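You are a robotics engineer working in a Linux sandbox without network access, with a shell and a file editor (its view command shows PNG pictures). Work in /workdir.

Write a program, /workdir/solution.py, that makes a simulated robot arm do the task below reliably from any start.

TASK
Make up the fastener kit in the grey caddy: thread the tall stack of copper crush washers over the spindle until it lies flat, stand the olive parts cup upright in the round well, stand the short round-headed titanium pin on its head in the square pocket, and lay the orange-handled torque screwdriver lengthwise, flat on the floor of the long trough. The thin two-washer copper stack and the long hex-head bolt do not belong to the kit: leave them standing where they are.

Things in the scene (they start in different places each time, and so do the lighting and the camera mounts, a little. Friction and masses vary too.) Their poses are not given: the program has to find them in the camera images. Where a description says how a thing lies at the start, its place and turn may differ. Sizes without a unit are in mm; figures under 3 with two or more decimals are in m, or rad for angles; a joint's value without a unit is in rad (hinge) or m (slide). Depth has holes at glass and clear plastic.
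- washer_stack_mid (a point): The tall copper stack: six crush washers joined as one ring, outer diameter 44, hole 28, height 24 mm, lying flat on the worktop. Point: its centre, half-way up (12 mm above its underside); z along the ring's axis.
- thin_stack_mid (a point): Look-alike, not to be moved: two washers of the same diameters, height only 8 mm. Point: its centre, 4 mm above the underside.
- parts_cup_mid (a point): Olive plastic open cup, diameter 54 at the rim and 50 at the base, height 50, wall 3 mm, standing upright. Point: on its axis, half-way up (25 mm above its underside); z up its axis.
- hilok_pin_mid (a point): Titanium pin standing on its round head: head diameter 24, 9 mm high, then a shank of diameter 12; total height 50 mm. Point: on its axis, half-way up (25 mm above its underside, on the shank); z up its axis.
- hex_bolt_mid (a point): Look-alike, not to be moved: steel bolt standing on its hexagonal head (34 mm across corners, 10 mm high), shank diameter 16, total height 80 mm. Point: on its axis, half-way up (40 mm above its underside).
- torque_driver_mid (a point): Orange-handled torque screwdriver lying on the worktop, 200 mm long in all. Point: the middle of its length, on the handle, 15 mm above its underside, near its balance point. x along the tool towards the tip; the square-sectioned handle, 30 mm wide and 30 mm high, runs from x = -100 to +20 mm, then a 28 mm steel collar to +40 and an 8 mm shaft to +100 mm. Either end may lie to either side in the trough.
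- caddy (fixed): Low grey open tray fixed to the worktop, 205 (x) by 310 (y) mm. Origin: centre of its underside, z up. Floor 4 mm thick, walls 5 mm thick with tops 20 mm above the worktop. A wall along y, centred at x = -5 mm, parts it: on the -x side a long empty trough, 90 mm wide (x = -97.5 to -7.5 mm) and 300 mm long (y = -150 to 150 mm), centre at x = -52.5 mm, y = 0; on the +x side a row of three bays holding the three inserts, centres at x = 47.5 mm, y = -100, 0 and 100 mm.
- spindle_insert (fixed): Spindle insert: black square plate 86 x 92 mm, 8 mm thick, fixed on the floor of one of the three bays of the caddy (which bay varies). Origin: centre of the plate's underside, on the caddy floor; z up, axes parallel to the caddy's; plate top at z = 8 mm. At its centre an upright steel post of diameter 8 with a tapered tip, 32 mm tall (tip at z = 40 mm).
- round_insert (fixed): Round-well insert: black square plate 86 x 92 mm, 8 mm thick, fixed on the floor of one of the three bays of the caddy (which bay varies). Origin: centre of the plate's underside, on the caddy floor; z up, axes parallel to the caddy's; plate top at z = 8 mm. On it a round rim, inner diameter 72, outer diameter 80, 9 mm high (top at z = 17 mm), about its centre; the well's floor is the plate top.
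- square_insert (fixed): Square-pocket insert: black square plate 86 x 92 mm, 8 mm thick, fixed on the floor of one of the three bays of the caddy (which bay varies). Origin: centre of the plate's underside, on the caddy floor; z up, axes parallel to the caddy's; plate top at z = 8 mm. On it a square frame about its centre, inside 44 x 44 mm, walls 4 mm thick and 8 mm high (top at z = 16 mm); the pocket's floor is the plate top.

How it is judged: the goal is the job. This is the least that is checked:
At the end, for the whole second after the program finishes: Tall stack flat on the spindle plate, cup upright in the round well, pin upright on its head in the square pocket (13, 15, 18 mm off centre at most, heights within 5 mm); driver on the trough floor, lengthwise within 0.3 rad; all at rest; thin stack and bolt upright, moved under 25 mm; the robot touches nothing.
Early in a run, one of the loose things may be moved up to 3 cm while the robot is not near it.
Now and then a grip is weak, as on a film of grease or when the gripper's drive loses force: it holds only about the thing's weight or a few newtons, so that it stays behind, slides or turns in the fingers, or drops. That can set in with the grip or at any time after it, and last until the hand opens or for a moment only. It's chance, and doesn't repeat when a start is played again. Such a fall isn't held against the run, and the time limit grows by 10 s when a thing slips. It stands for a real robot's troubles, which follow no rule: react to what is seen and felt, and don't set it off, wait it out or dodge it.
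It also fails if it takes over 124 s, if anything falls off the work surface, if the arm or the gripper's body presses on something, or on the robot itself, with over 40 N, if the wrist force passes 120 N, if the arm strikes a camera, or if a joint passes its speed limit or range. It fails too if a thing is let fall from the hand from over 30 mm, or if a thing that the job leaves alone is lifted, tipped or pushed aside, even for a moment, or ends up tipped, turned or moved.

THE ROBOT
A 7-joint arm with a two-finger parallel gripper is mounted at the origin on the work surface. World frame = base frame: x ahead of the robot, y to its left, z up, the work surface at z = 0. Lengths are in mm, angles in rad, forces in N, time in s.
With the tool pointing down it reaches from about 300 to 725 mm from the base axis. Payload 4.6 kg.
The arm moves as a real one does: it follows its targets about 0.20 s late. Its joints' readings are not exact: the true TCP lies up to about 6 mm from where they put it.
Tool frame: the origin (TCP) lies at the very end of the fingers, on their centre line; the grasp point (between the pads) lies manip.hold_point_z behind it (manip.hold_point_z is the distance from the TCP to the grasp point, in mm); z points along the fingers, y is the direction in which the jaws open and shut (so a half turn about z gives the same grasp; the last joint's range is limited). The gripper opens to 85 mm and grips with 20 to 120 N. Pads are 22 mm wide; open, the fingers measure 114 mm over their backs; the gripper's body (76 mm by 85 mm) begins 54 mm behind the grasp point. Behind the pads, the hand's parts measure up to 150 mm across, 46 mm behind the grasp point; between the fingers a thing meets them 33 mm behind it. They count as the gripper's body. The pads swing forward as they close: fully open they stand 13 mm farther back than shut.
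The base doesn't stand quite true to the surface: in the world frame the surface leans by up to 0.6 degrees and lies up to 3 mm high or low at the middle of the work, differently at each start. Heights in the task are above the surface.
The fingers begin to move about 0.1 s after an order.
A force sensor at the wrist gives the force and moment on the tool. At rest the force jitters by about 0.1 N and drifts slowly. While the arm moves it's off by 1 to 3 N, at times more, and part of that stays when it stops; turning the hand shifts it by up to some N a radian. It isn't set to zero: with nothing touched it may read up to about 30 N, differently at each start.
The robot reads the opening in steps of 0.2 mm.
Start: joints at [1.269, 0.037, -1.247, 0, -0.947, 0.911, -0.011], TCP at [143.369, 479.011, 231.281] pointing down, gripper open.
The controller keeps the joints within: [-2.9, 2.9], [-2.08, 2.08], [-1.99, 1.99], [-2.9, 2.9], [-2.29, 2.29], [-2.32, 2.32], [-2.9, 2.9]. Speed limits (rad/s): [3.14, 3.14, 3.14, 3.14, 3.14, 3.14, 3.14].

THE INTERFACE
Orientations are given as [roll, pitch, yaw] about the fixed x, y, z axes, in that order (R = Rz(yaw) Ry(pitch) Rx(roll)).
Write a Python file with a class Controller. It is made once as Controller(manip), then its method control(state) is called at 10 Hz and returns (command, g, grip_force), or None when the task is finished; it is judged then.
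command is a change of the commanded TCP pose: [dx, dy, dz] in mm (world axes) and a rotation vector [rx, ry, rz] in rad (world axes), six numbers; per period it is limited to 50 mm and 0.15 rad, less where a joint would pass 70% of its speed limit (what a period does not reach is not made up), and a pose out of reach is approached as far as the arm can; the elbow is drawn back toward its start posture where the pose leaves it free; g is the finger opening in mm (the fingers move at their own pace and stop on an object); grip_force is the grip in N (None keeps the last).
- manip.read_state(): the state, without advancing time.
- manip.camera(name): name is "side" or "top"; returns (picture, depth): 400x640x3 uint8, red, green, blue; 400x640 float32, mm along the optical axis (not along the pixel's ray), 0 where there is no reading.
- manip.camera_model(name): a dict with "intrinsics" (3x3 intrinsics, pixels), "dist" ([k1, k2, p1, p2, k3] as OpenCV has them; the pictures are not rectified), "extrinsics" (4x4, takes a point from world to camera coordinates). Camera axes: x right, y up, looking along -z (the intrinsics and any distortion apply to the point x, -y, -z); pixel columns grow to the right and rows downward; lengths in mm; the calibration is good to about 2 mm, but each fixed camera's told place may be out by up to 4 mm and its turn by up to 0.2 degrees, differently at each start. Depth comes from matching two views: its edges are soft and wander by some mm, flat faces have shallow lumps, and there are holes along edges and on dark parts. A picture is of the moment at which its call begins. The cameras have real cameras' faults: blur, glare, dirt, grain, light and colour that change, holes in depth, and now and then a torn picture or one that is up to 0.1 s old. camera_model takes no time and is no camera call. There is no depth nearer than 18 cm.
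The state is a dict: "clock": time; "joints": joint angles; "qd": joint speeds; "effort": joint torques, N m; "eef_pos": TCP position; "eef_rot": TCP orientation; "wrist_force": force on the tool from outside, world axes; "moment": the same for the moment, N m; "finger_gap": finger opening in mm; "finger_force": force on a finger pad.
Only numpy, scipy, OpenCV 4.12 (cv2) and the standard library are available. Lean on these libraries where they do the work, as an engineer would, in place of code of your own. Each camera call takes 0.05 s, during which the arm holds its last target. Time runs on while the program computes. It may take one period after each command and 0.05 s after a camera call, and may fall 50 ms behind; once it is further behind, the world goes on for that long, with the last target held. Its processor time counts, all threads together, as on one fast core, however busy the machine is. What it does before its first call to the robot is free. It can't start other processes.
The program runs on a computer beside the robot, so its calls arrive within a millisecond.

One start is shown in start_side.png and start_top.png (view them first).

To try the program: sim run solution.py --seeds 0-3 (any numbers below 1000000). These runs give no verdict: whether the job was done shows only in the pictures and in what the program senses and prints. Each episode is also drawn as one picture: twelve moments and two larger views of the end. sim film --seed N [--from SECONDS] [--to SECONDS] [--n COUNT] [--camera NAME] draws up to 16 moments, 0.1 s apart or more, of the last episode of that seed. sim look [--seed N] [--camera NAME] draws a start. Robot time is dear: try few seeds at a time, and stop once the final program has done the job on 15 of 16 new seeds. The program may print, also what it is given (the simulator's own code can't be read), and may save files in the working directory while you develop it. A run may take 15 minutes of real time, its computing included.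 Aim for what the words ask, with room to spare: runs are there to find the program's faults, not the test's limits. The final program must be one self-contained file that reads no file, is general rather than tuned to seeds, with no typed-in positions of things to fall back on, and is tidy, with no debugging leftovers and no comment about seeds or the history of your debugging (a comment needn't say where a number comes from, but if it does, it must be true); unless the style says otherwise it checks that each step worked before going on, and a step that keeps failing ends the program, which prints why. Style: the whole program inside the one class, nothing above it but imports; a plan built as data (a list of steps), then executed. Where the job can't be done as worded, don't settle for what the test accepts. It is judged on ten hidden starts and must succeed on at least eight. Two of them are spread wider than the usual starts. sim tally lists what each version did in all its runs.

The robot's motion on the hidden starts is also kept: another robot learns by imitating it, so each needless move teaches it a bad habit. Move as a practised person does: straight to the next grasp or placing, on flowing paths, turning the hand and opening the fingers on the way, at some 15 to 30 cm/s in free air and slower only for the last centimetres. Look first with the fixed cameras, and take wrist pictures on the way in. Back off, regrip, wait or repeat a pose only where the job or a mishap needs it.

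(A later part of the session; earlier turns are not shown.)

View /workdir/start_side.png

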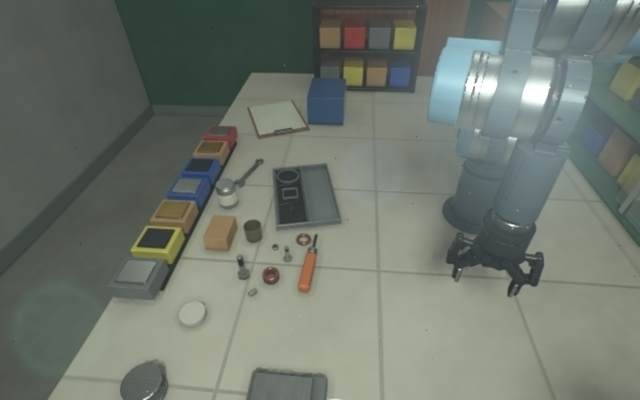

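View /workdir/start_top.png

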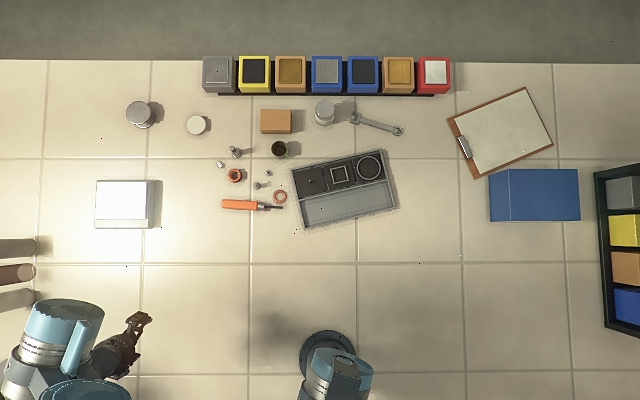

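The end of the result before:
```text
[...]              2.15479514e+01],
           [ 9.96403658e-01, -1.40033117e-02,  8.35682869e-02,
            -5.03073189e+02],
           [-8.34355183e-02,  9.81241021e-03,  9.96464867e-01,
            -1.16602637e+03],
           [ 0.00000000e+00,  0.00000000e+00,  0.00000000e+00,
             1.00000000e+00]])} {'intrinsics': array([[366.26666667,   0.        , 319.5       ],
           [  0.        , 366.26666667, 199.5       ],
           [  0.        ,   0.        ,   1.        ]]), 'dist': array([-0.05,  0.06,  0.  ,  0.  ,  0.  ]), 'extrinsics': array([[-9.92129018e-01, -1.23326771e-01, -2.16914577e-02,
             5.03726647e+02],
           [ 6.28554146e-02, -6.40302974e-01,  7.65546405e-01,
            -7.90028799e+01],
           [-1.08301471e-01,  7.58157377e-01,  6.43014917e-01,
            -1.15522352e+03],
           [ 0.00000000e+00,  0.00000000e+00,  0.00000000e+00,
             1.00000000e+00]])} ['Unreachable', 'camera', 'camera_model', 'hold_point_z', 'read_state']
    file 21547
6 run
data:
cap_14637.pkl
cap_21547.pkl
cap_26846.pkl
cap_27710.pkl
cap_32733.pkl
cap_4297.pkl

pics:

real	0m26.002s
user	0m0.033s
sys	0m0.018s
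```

```bash
cd /workdir/data; i=0; for k in 14637 32733 4297 27710 26846 21547; do mv cap_$k.pkl s$i.pkl; i=$((i+1)); done; cd ..
cat > util.py <<'E'
import numpy as np, cv2, pickle
def load(i): return pickle.load(open(f'/workdir/data/s{i}.pkl','rb'))
def rays(m):
    u,v=np.meshgrid(np.arange(640.),np.arange(400.))
    p=cv2.undistortPoints(np.stack([u,v],-1).reshape(-1,1,2),m['intrinsics'],m['dist']).reshape(400,640,2)
    return np.stack([p[...,0],-p[...,1],-np.ones((400,640))],-1)
def cloud(m,d):
    T=np.linalg.inv(m['extrinsics'])
    return (rays(m)*d[...,None])@T[:3,:3].T+T[:3,3]
def proj(m,P):
    E=m['extrinsics'];c=(P.reshape(-1,3)@E[:3,:3].T+E[:3,3])*[1,-1,-1]
    return cv2.projectPoints(c,np.zeros(3),np.zeros(3),m['intrinsics'],m['dist'])[0].reshape(P.shape[:-1]+(2,))
def avg(fr):
    im=np.mean([f[0] for f in fr],0); D=np.array([f[1] for f in fr]); n=(D>0).sum(0)
    return im, D.sum(0)/np.maximum(n,1)
E
cat > v1.py <<'E'
from util import *
import sys
for cam,box in(('top',(170,90,470,260)),('side',(150,140,400,330))):
  for grp in (0,1):
    rows=[]
    for i in range(grp*3,grp*3+3):
        d=load(i); im,D=avg(d[cam]); P=cloud(d[cam+'_m'],D)
        h=cv2.applyColorMap(np.clip((P[...,2]+10)*255/80,0,255).astype(np.uint8),cv2.COLORMAP_TURBO); h[D==0]=0
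        x0,y0,x1,y1=box
        rows.append(np.hstack([cv2.resize(im[y0:y1,x0:x1,::-1].astype(np.uint8),None,fx=3,fy=3,interpolation=cv2.INTER_CUBIC),cv2.resize(h[y0:y1,x0:x1],None,fx=3,fy=3,interpolation=cv2.INTER_NEAREST)]))
    cv2.imwrite(f'pics/v_{cam}{grp}.png',np.vstack(rows))
E
python3 v1.py
```

View /workdir/pics/v_top0.png

View /workdir/pics/v_top1.png

View /workdir/pics/v_side0.png

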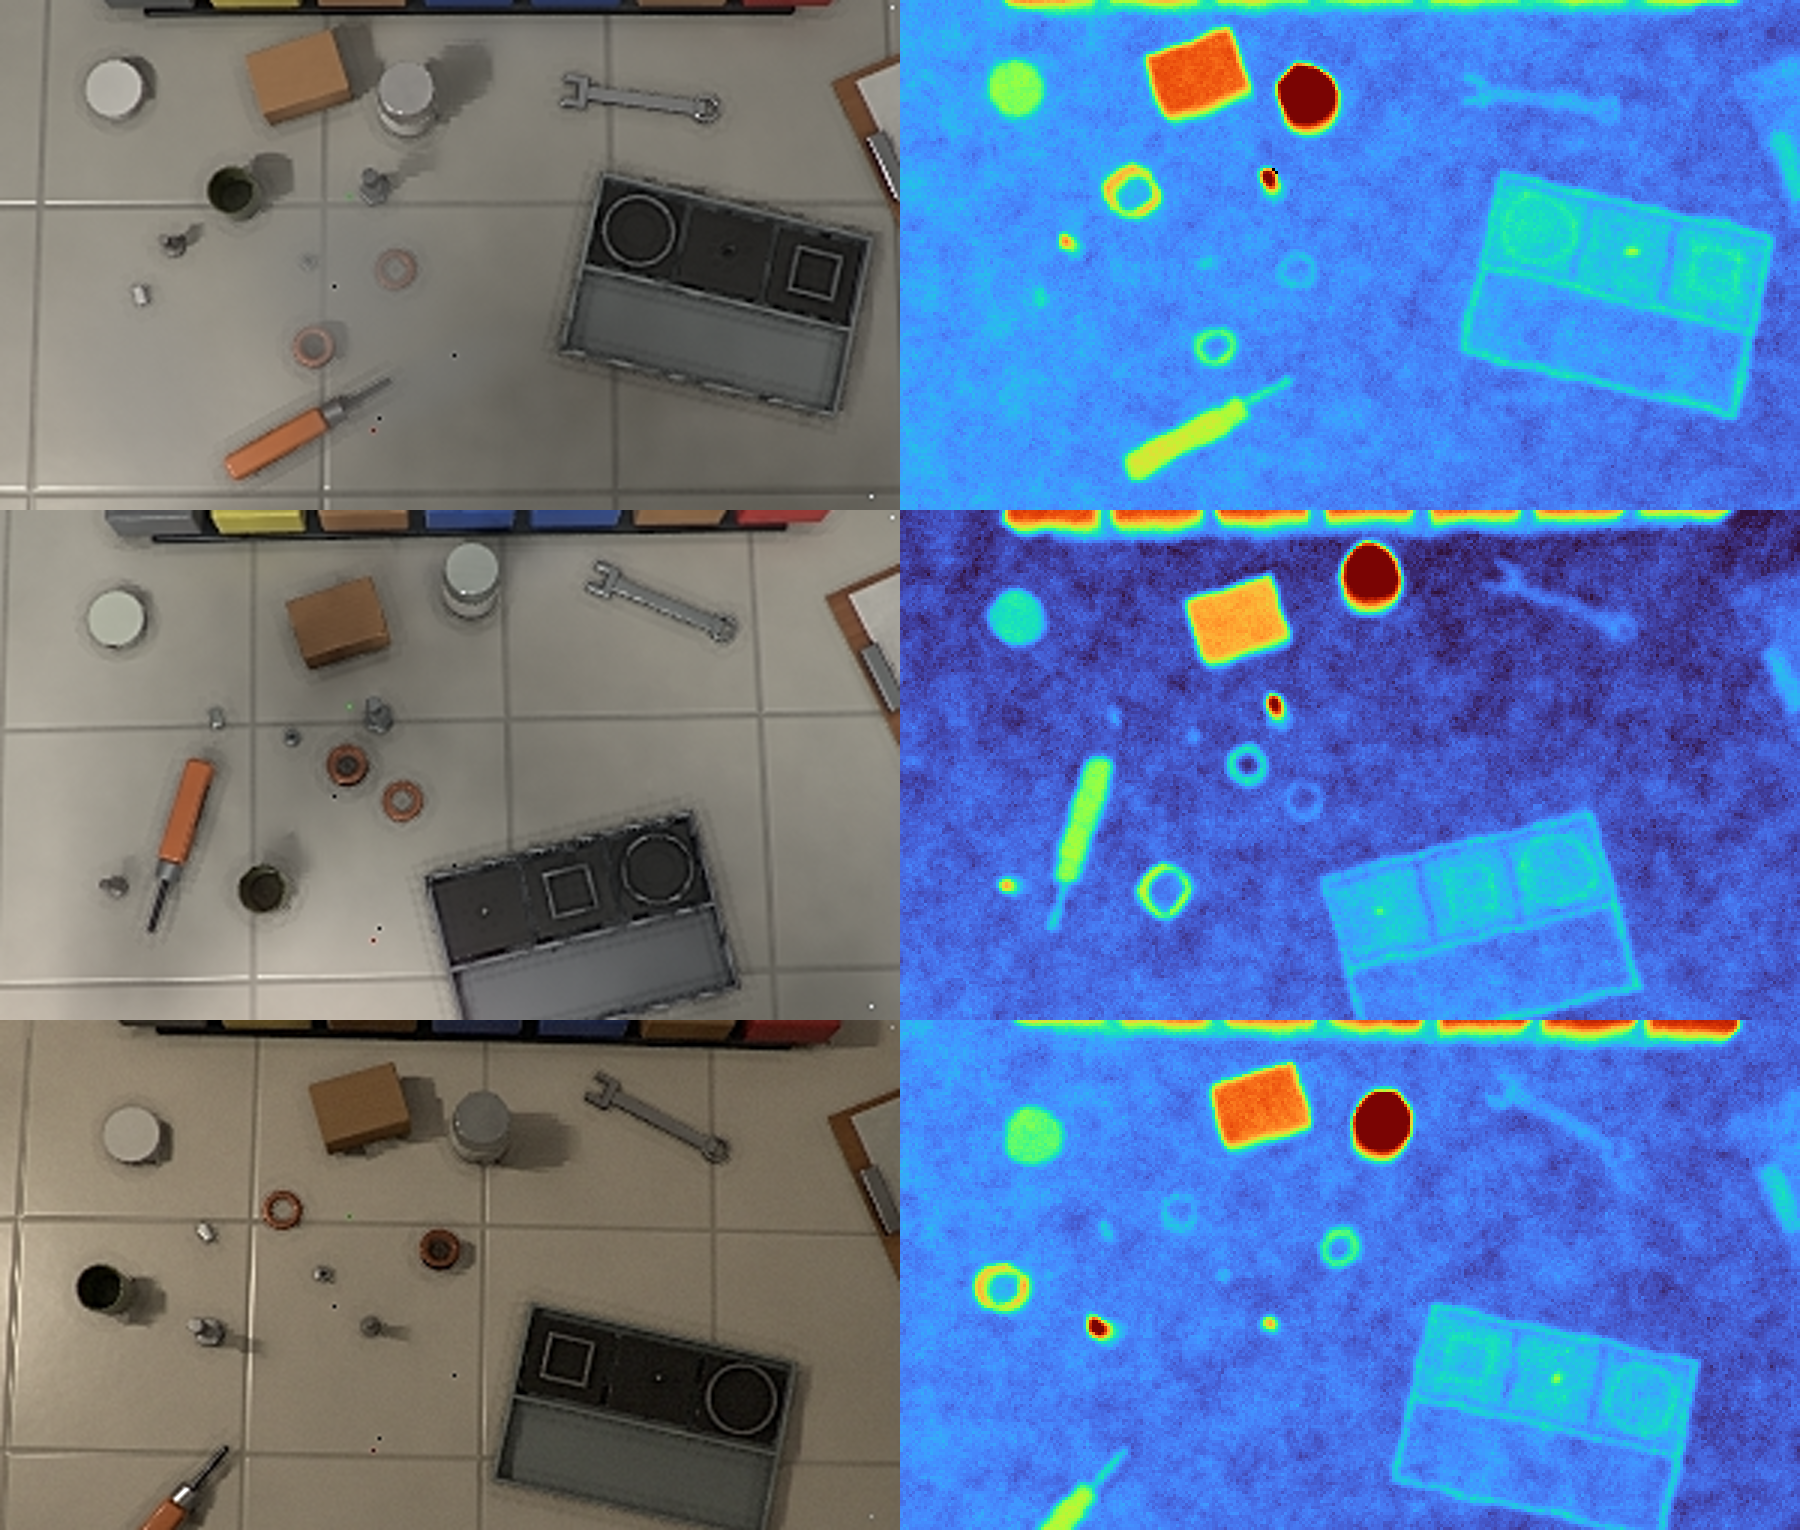

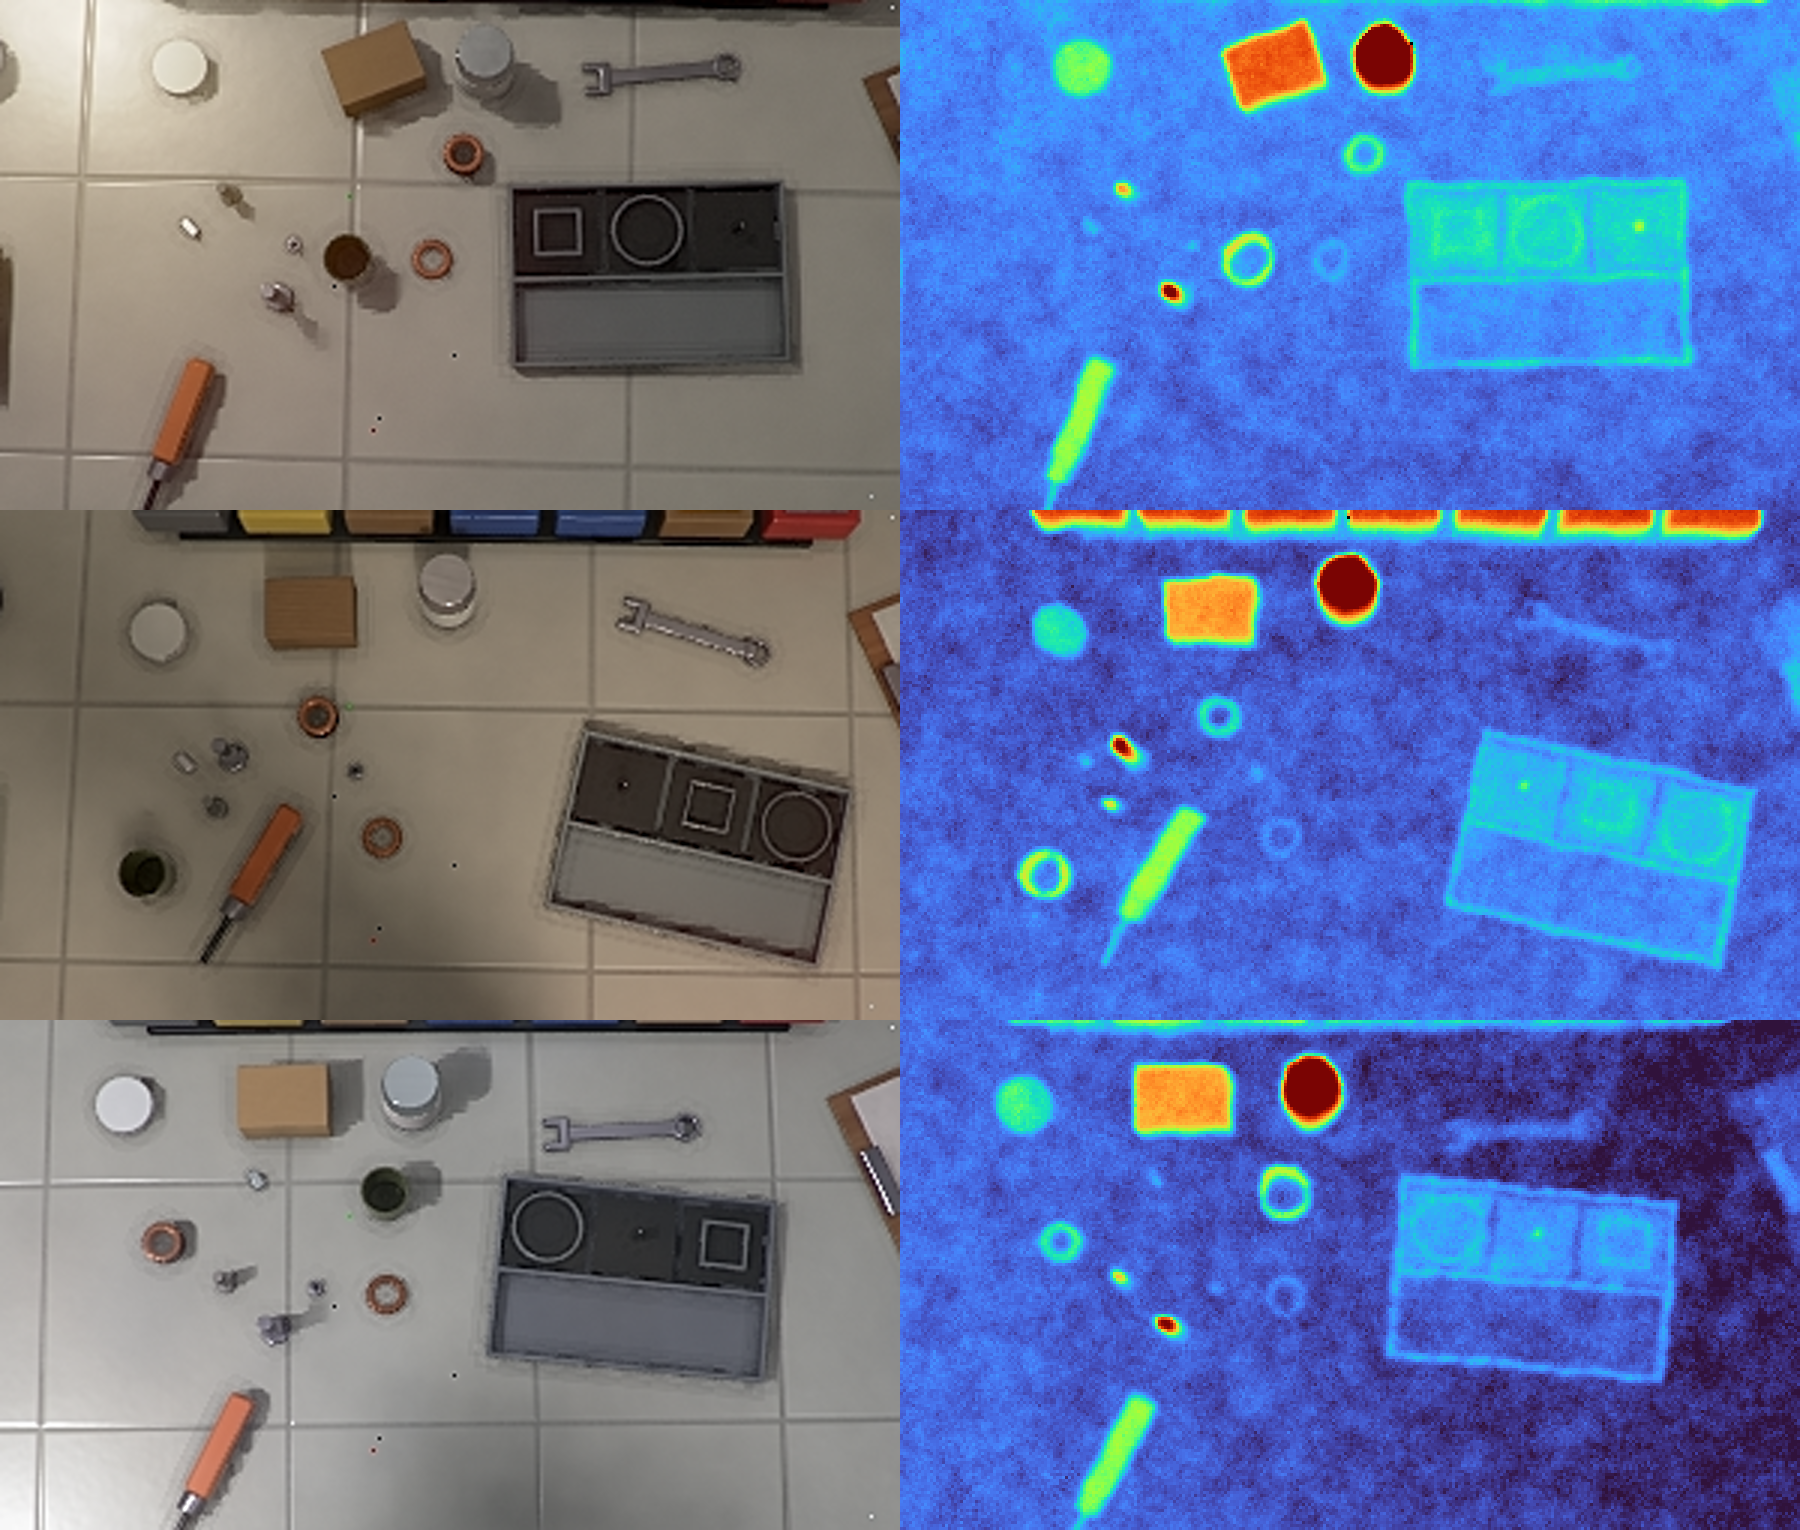

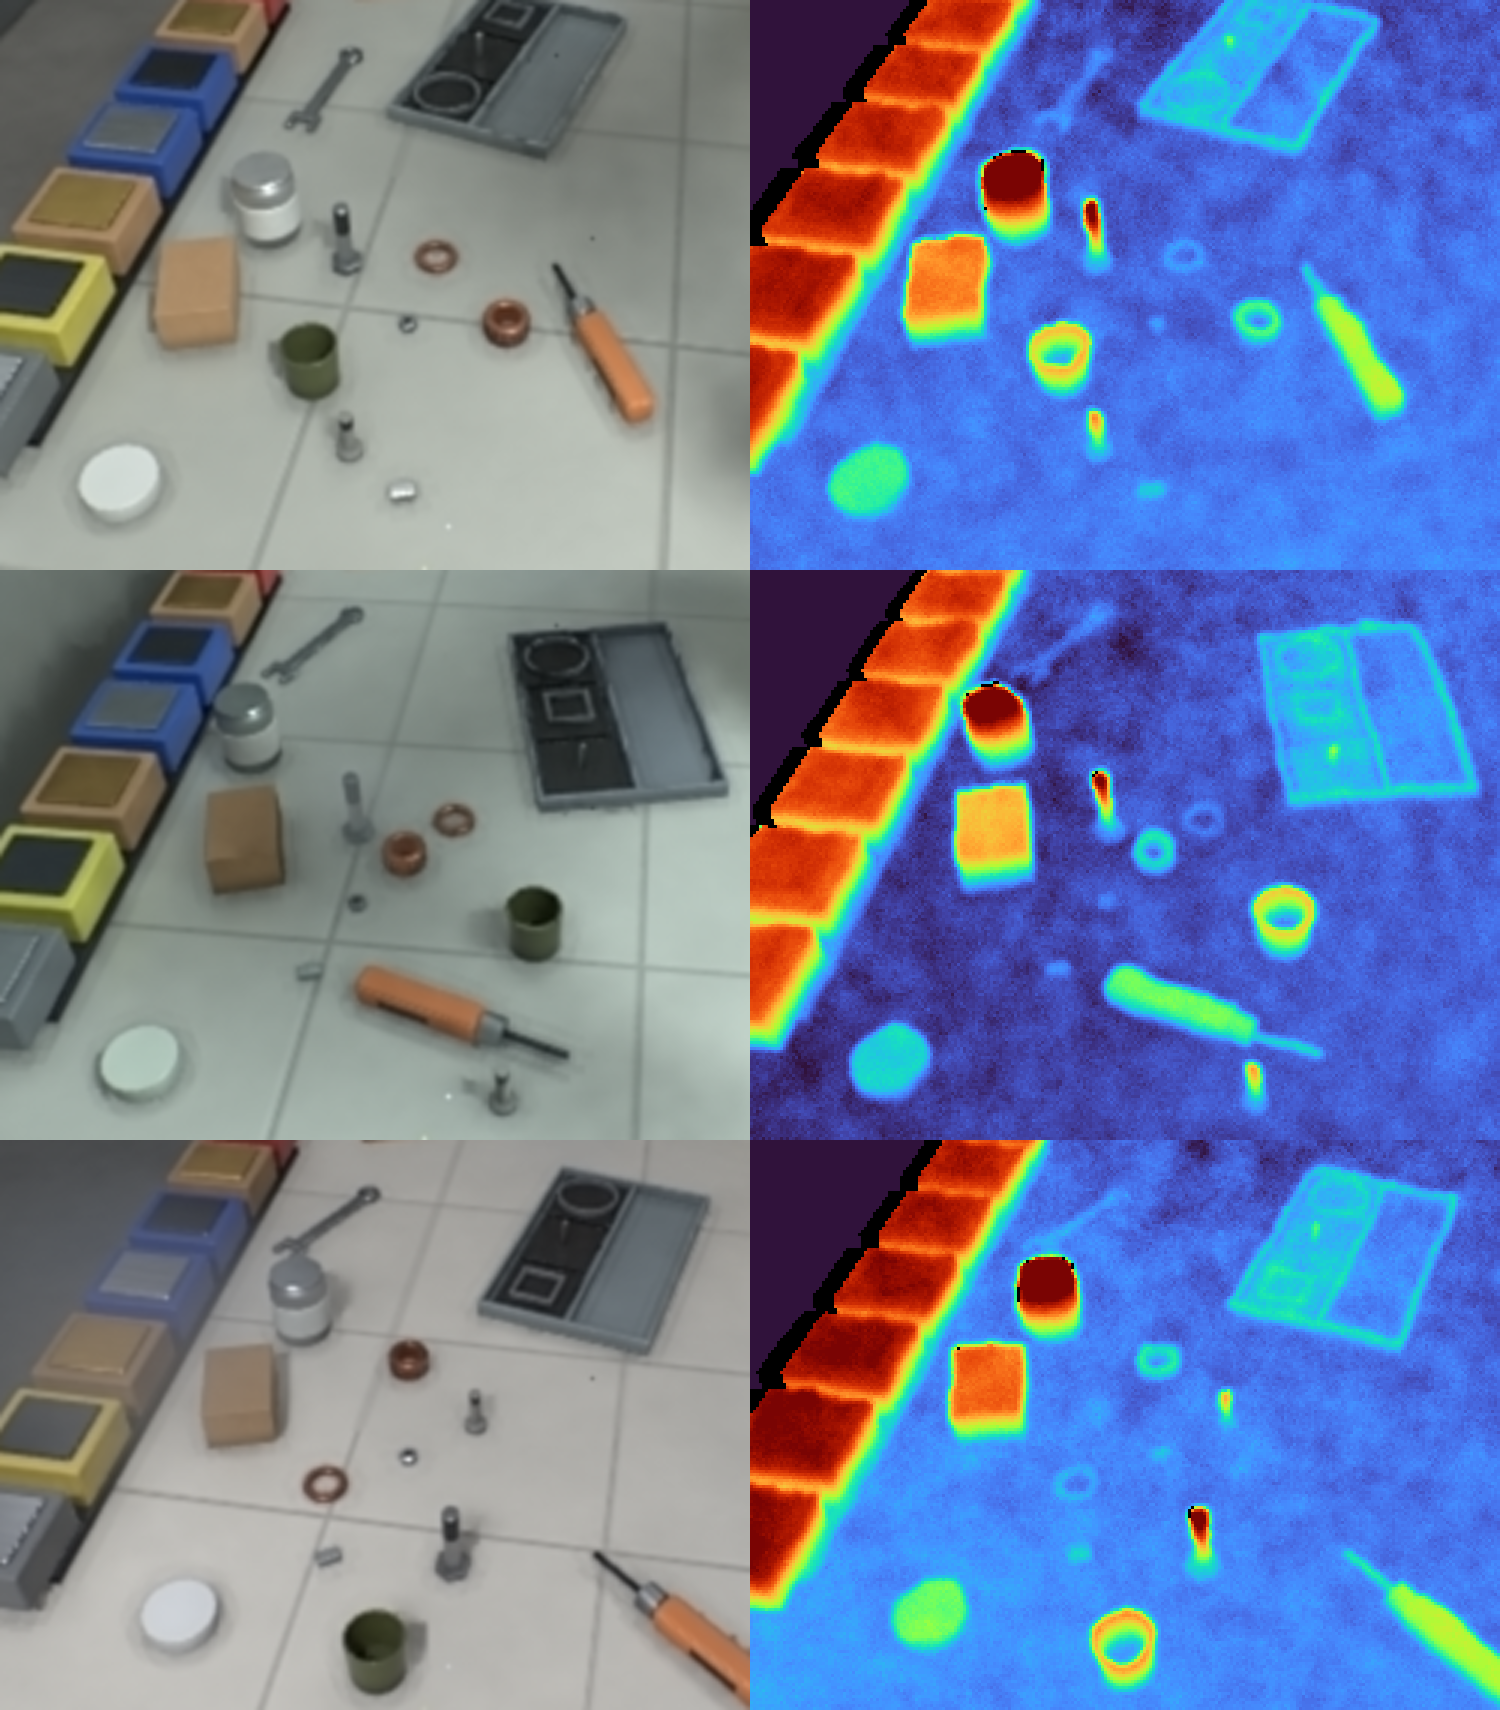

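```bash
cd /workdir; cat > v2.py <<'E'
from util import *
from scipy.optimize import least_squares
def plane(P,D):
    k=(D>0)&(P[...,0]>200)&(P[...,0]<750)&(abs(P[...,1]-50)<450)&(abs(P[...,2])<20)
    p=P[k];A=np.c_[p[:,0]-500,p[:,1]-50,np.ones(len(p))];w=np.ones(len(p),bool)
    for t in(8,5,3,3,3):
        c=np.linalg.lstsq(A[w],p[w,2],rcond=None)[0];r=p[:,2]-A@c;w=abs(r)<t
    return c,r[abs(r)<6].std()
rows=[]
for i in range(6):
    d=load(i);row=[]
    for cam in('top','side'):
        m=d[cam+'_m'];im,D=avg(d[cam]);P=cloud(m,D);c,s=plane(P,D)
        print(i,cam,np.linalg.inv(m['extrinsics'])[:3,3].round(),np.degrees(c[:2]).round(2),c[2].round(1),s.round(2),[(float(plane(cloud(m,f[1]),f[1])[0][2].round(1)),float(plane(cloud(m,f[1]),f[1])[1].round(1))) for f in d[cam]])
        X,Y=np.meshgrid(np.arange(750,200,-1.),np.arange(500,-400,-1.),indexing='ij')
        Z=c[0]*(X-500)+c[1]*(Y-50)+c[2]
        uv=proj(m,np.stack([X,Y,Z],-1)).astype(np.float32)
        g=cv2.remap(im.mean(2).astype(np.float32),uv[...,0],uv[...,1],cv2.INTER_CUBIC)
        row.append(np.clip(128+400*(g/cv2.GaussianBlur(g,(0,0),20)-1),0,255))
    rows.append(np.dstack([row[1],row[1],row[0]]).astype(np.uint8))
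cv2.imwrite('pics/reg.png',np.vstack([np.hstack(rows[i:i+2]) for i in(0,2,4)]))
d=load(4);o=[]
for cam,box in(('top',(190,130,470,260)),('side',(150,170,430,330))):
  x0,y0,x1,y1=box
  for f in d[cam][:2]:
    im,D=f;P=cloud(d[cam+'_m'],D)
    h=cv2.applyColorMap(np.clip((P[...,2]+10)*255/80,0,255).astype(np.uint8),cv2.COLORMAP_TURBO); h[D==0]=0
    o.append(cv2.resize(np.hstack([im[y0:y1,x0:x1,::-1],h[y0:y1,x0:x1]]),None,fx=3,fy=3,interpolation=cv2.INTER_NEAREST))
cv2.imwrite('pics/single.png',np.vstack(o))
E
python3 v2.py
```

View /workdir/pics/reg.png

View /workdir/pics/single.png

```text
0 top [ 409.    8. 1194.] [0.03 0.35] 3.9 1.82 [(4.2, 2.8), (4.2, 2.8), (4.3, 2.8), (4.2, 2.8), (4.2, 2.8), (4.2, 2.8)]
0 side [397. 877. 797.] [-0.23  0.42] 0.1 1.51 [(0.4, 2.2), (0.2, 2.2), (0.3, 2.3), (0.3, 2.2), (0.2, 2.2), (0.2, 2.2)]
1 top [ 403.   25. 1215.] [-0.6  0.1] -1.5 1.91 [(-1.2, 2.8), (-1.2, 2.9), (-1.3, 2.9), (-1.2, 2.8), (-1.2, 2.8), (-1.1, 2.8)]
1 side [403. 897. 805.] [-0.54 -0.13] -2.2 1.58 [(-2.0, 2.3), (-1.9, 2.3), (-2.0, 2.3), (-2.0, 2.3), (-2.0, 2.3), (-2.0, 2.3)]
2 top [ 401.   33. 1218.] [0.2  0.37] 1.3 1.93 [(1.5, 2.8), (1.6, 2.8), (1.6, 2.8), (1.6, 2.9), (1.6, 2.8), (1.5, 2.9)]
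2 side [391. 893. 832.] [0.25 0.42] 1.6 1.62 [(1.7, 2.3), (1.8, 2.3), (1.6, 2.3), (1.7, 2.3), (1.8, 2.4), (1.8, 2.3)]
3 top [ 405.   22. 1215.] [0.57 0.02] 1.5 1.86 [(1.7, 2.8), (1.7, 2.8), (1.8, 2.8), (1.8, 2.8), (1.8, 2.8), (1.8, 2.8)]
3 side [369. 901. 788.] [ 0.53 -0.07] 2.2 1.62 [(2.6, 2.3), (2.4, 2.3), (2.6, 2.3), (2.4, 2.3), (2.5, 2.3), (2.4, 2.3)]
4 top [ 403.   15. 1220.] [-0.34 -0.02] -0.7 1.92 [(-0.3, 2.9), (-0.3, 2.8), (-0.3, 2.9), (-0.5, 2.8), (-0.3, 2.9), (-0.3, 2.8)]
4 side [416. 871. 821.] [-0.42 -0.03] 0.5 1.59 [(0.7, 2.3), (0.7, 2.3), (0.7, 2.3), (0.7, 2.3), (0.6, 2.3), (0.5, 2.3)]
5 top [ 404.   26. 1204.] [-0.04  0.53] -3.5 1.89 [(-3.1, 2.8), (-3.1, 2.8), (-3.1, 2.8), (-3.0, 2.8), (-3.2, 2.8), (-3.1, 2.8)]
5 side [380. 887. 814.] [0.  0.6] -3.3 1.59 [(-3.1, 2.3), (-3.2, 2.3), (-3.0, 2.3), (-3.0, 2.3), (-3.1, 2.3), (-3.0, 2.3)]
```

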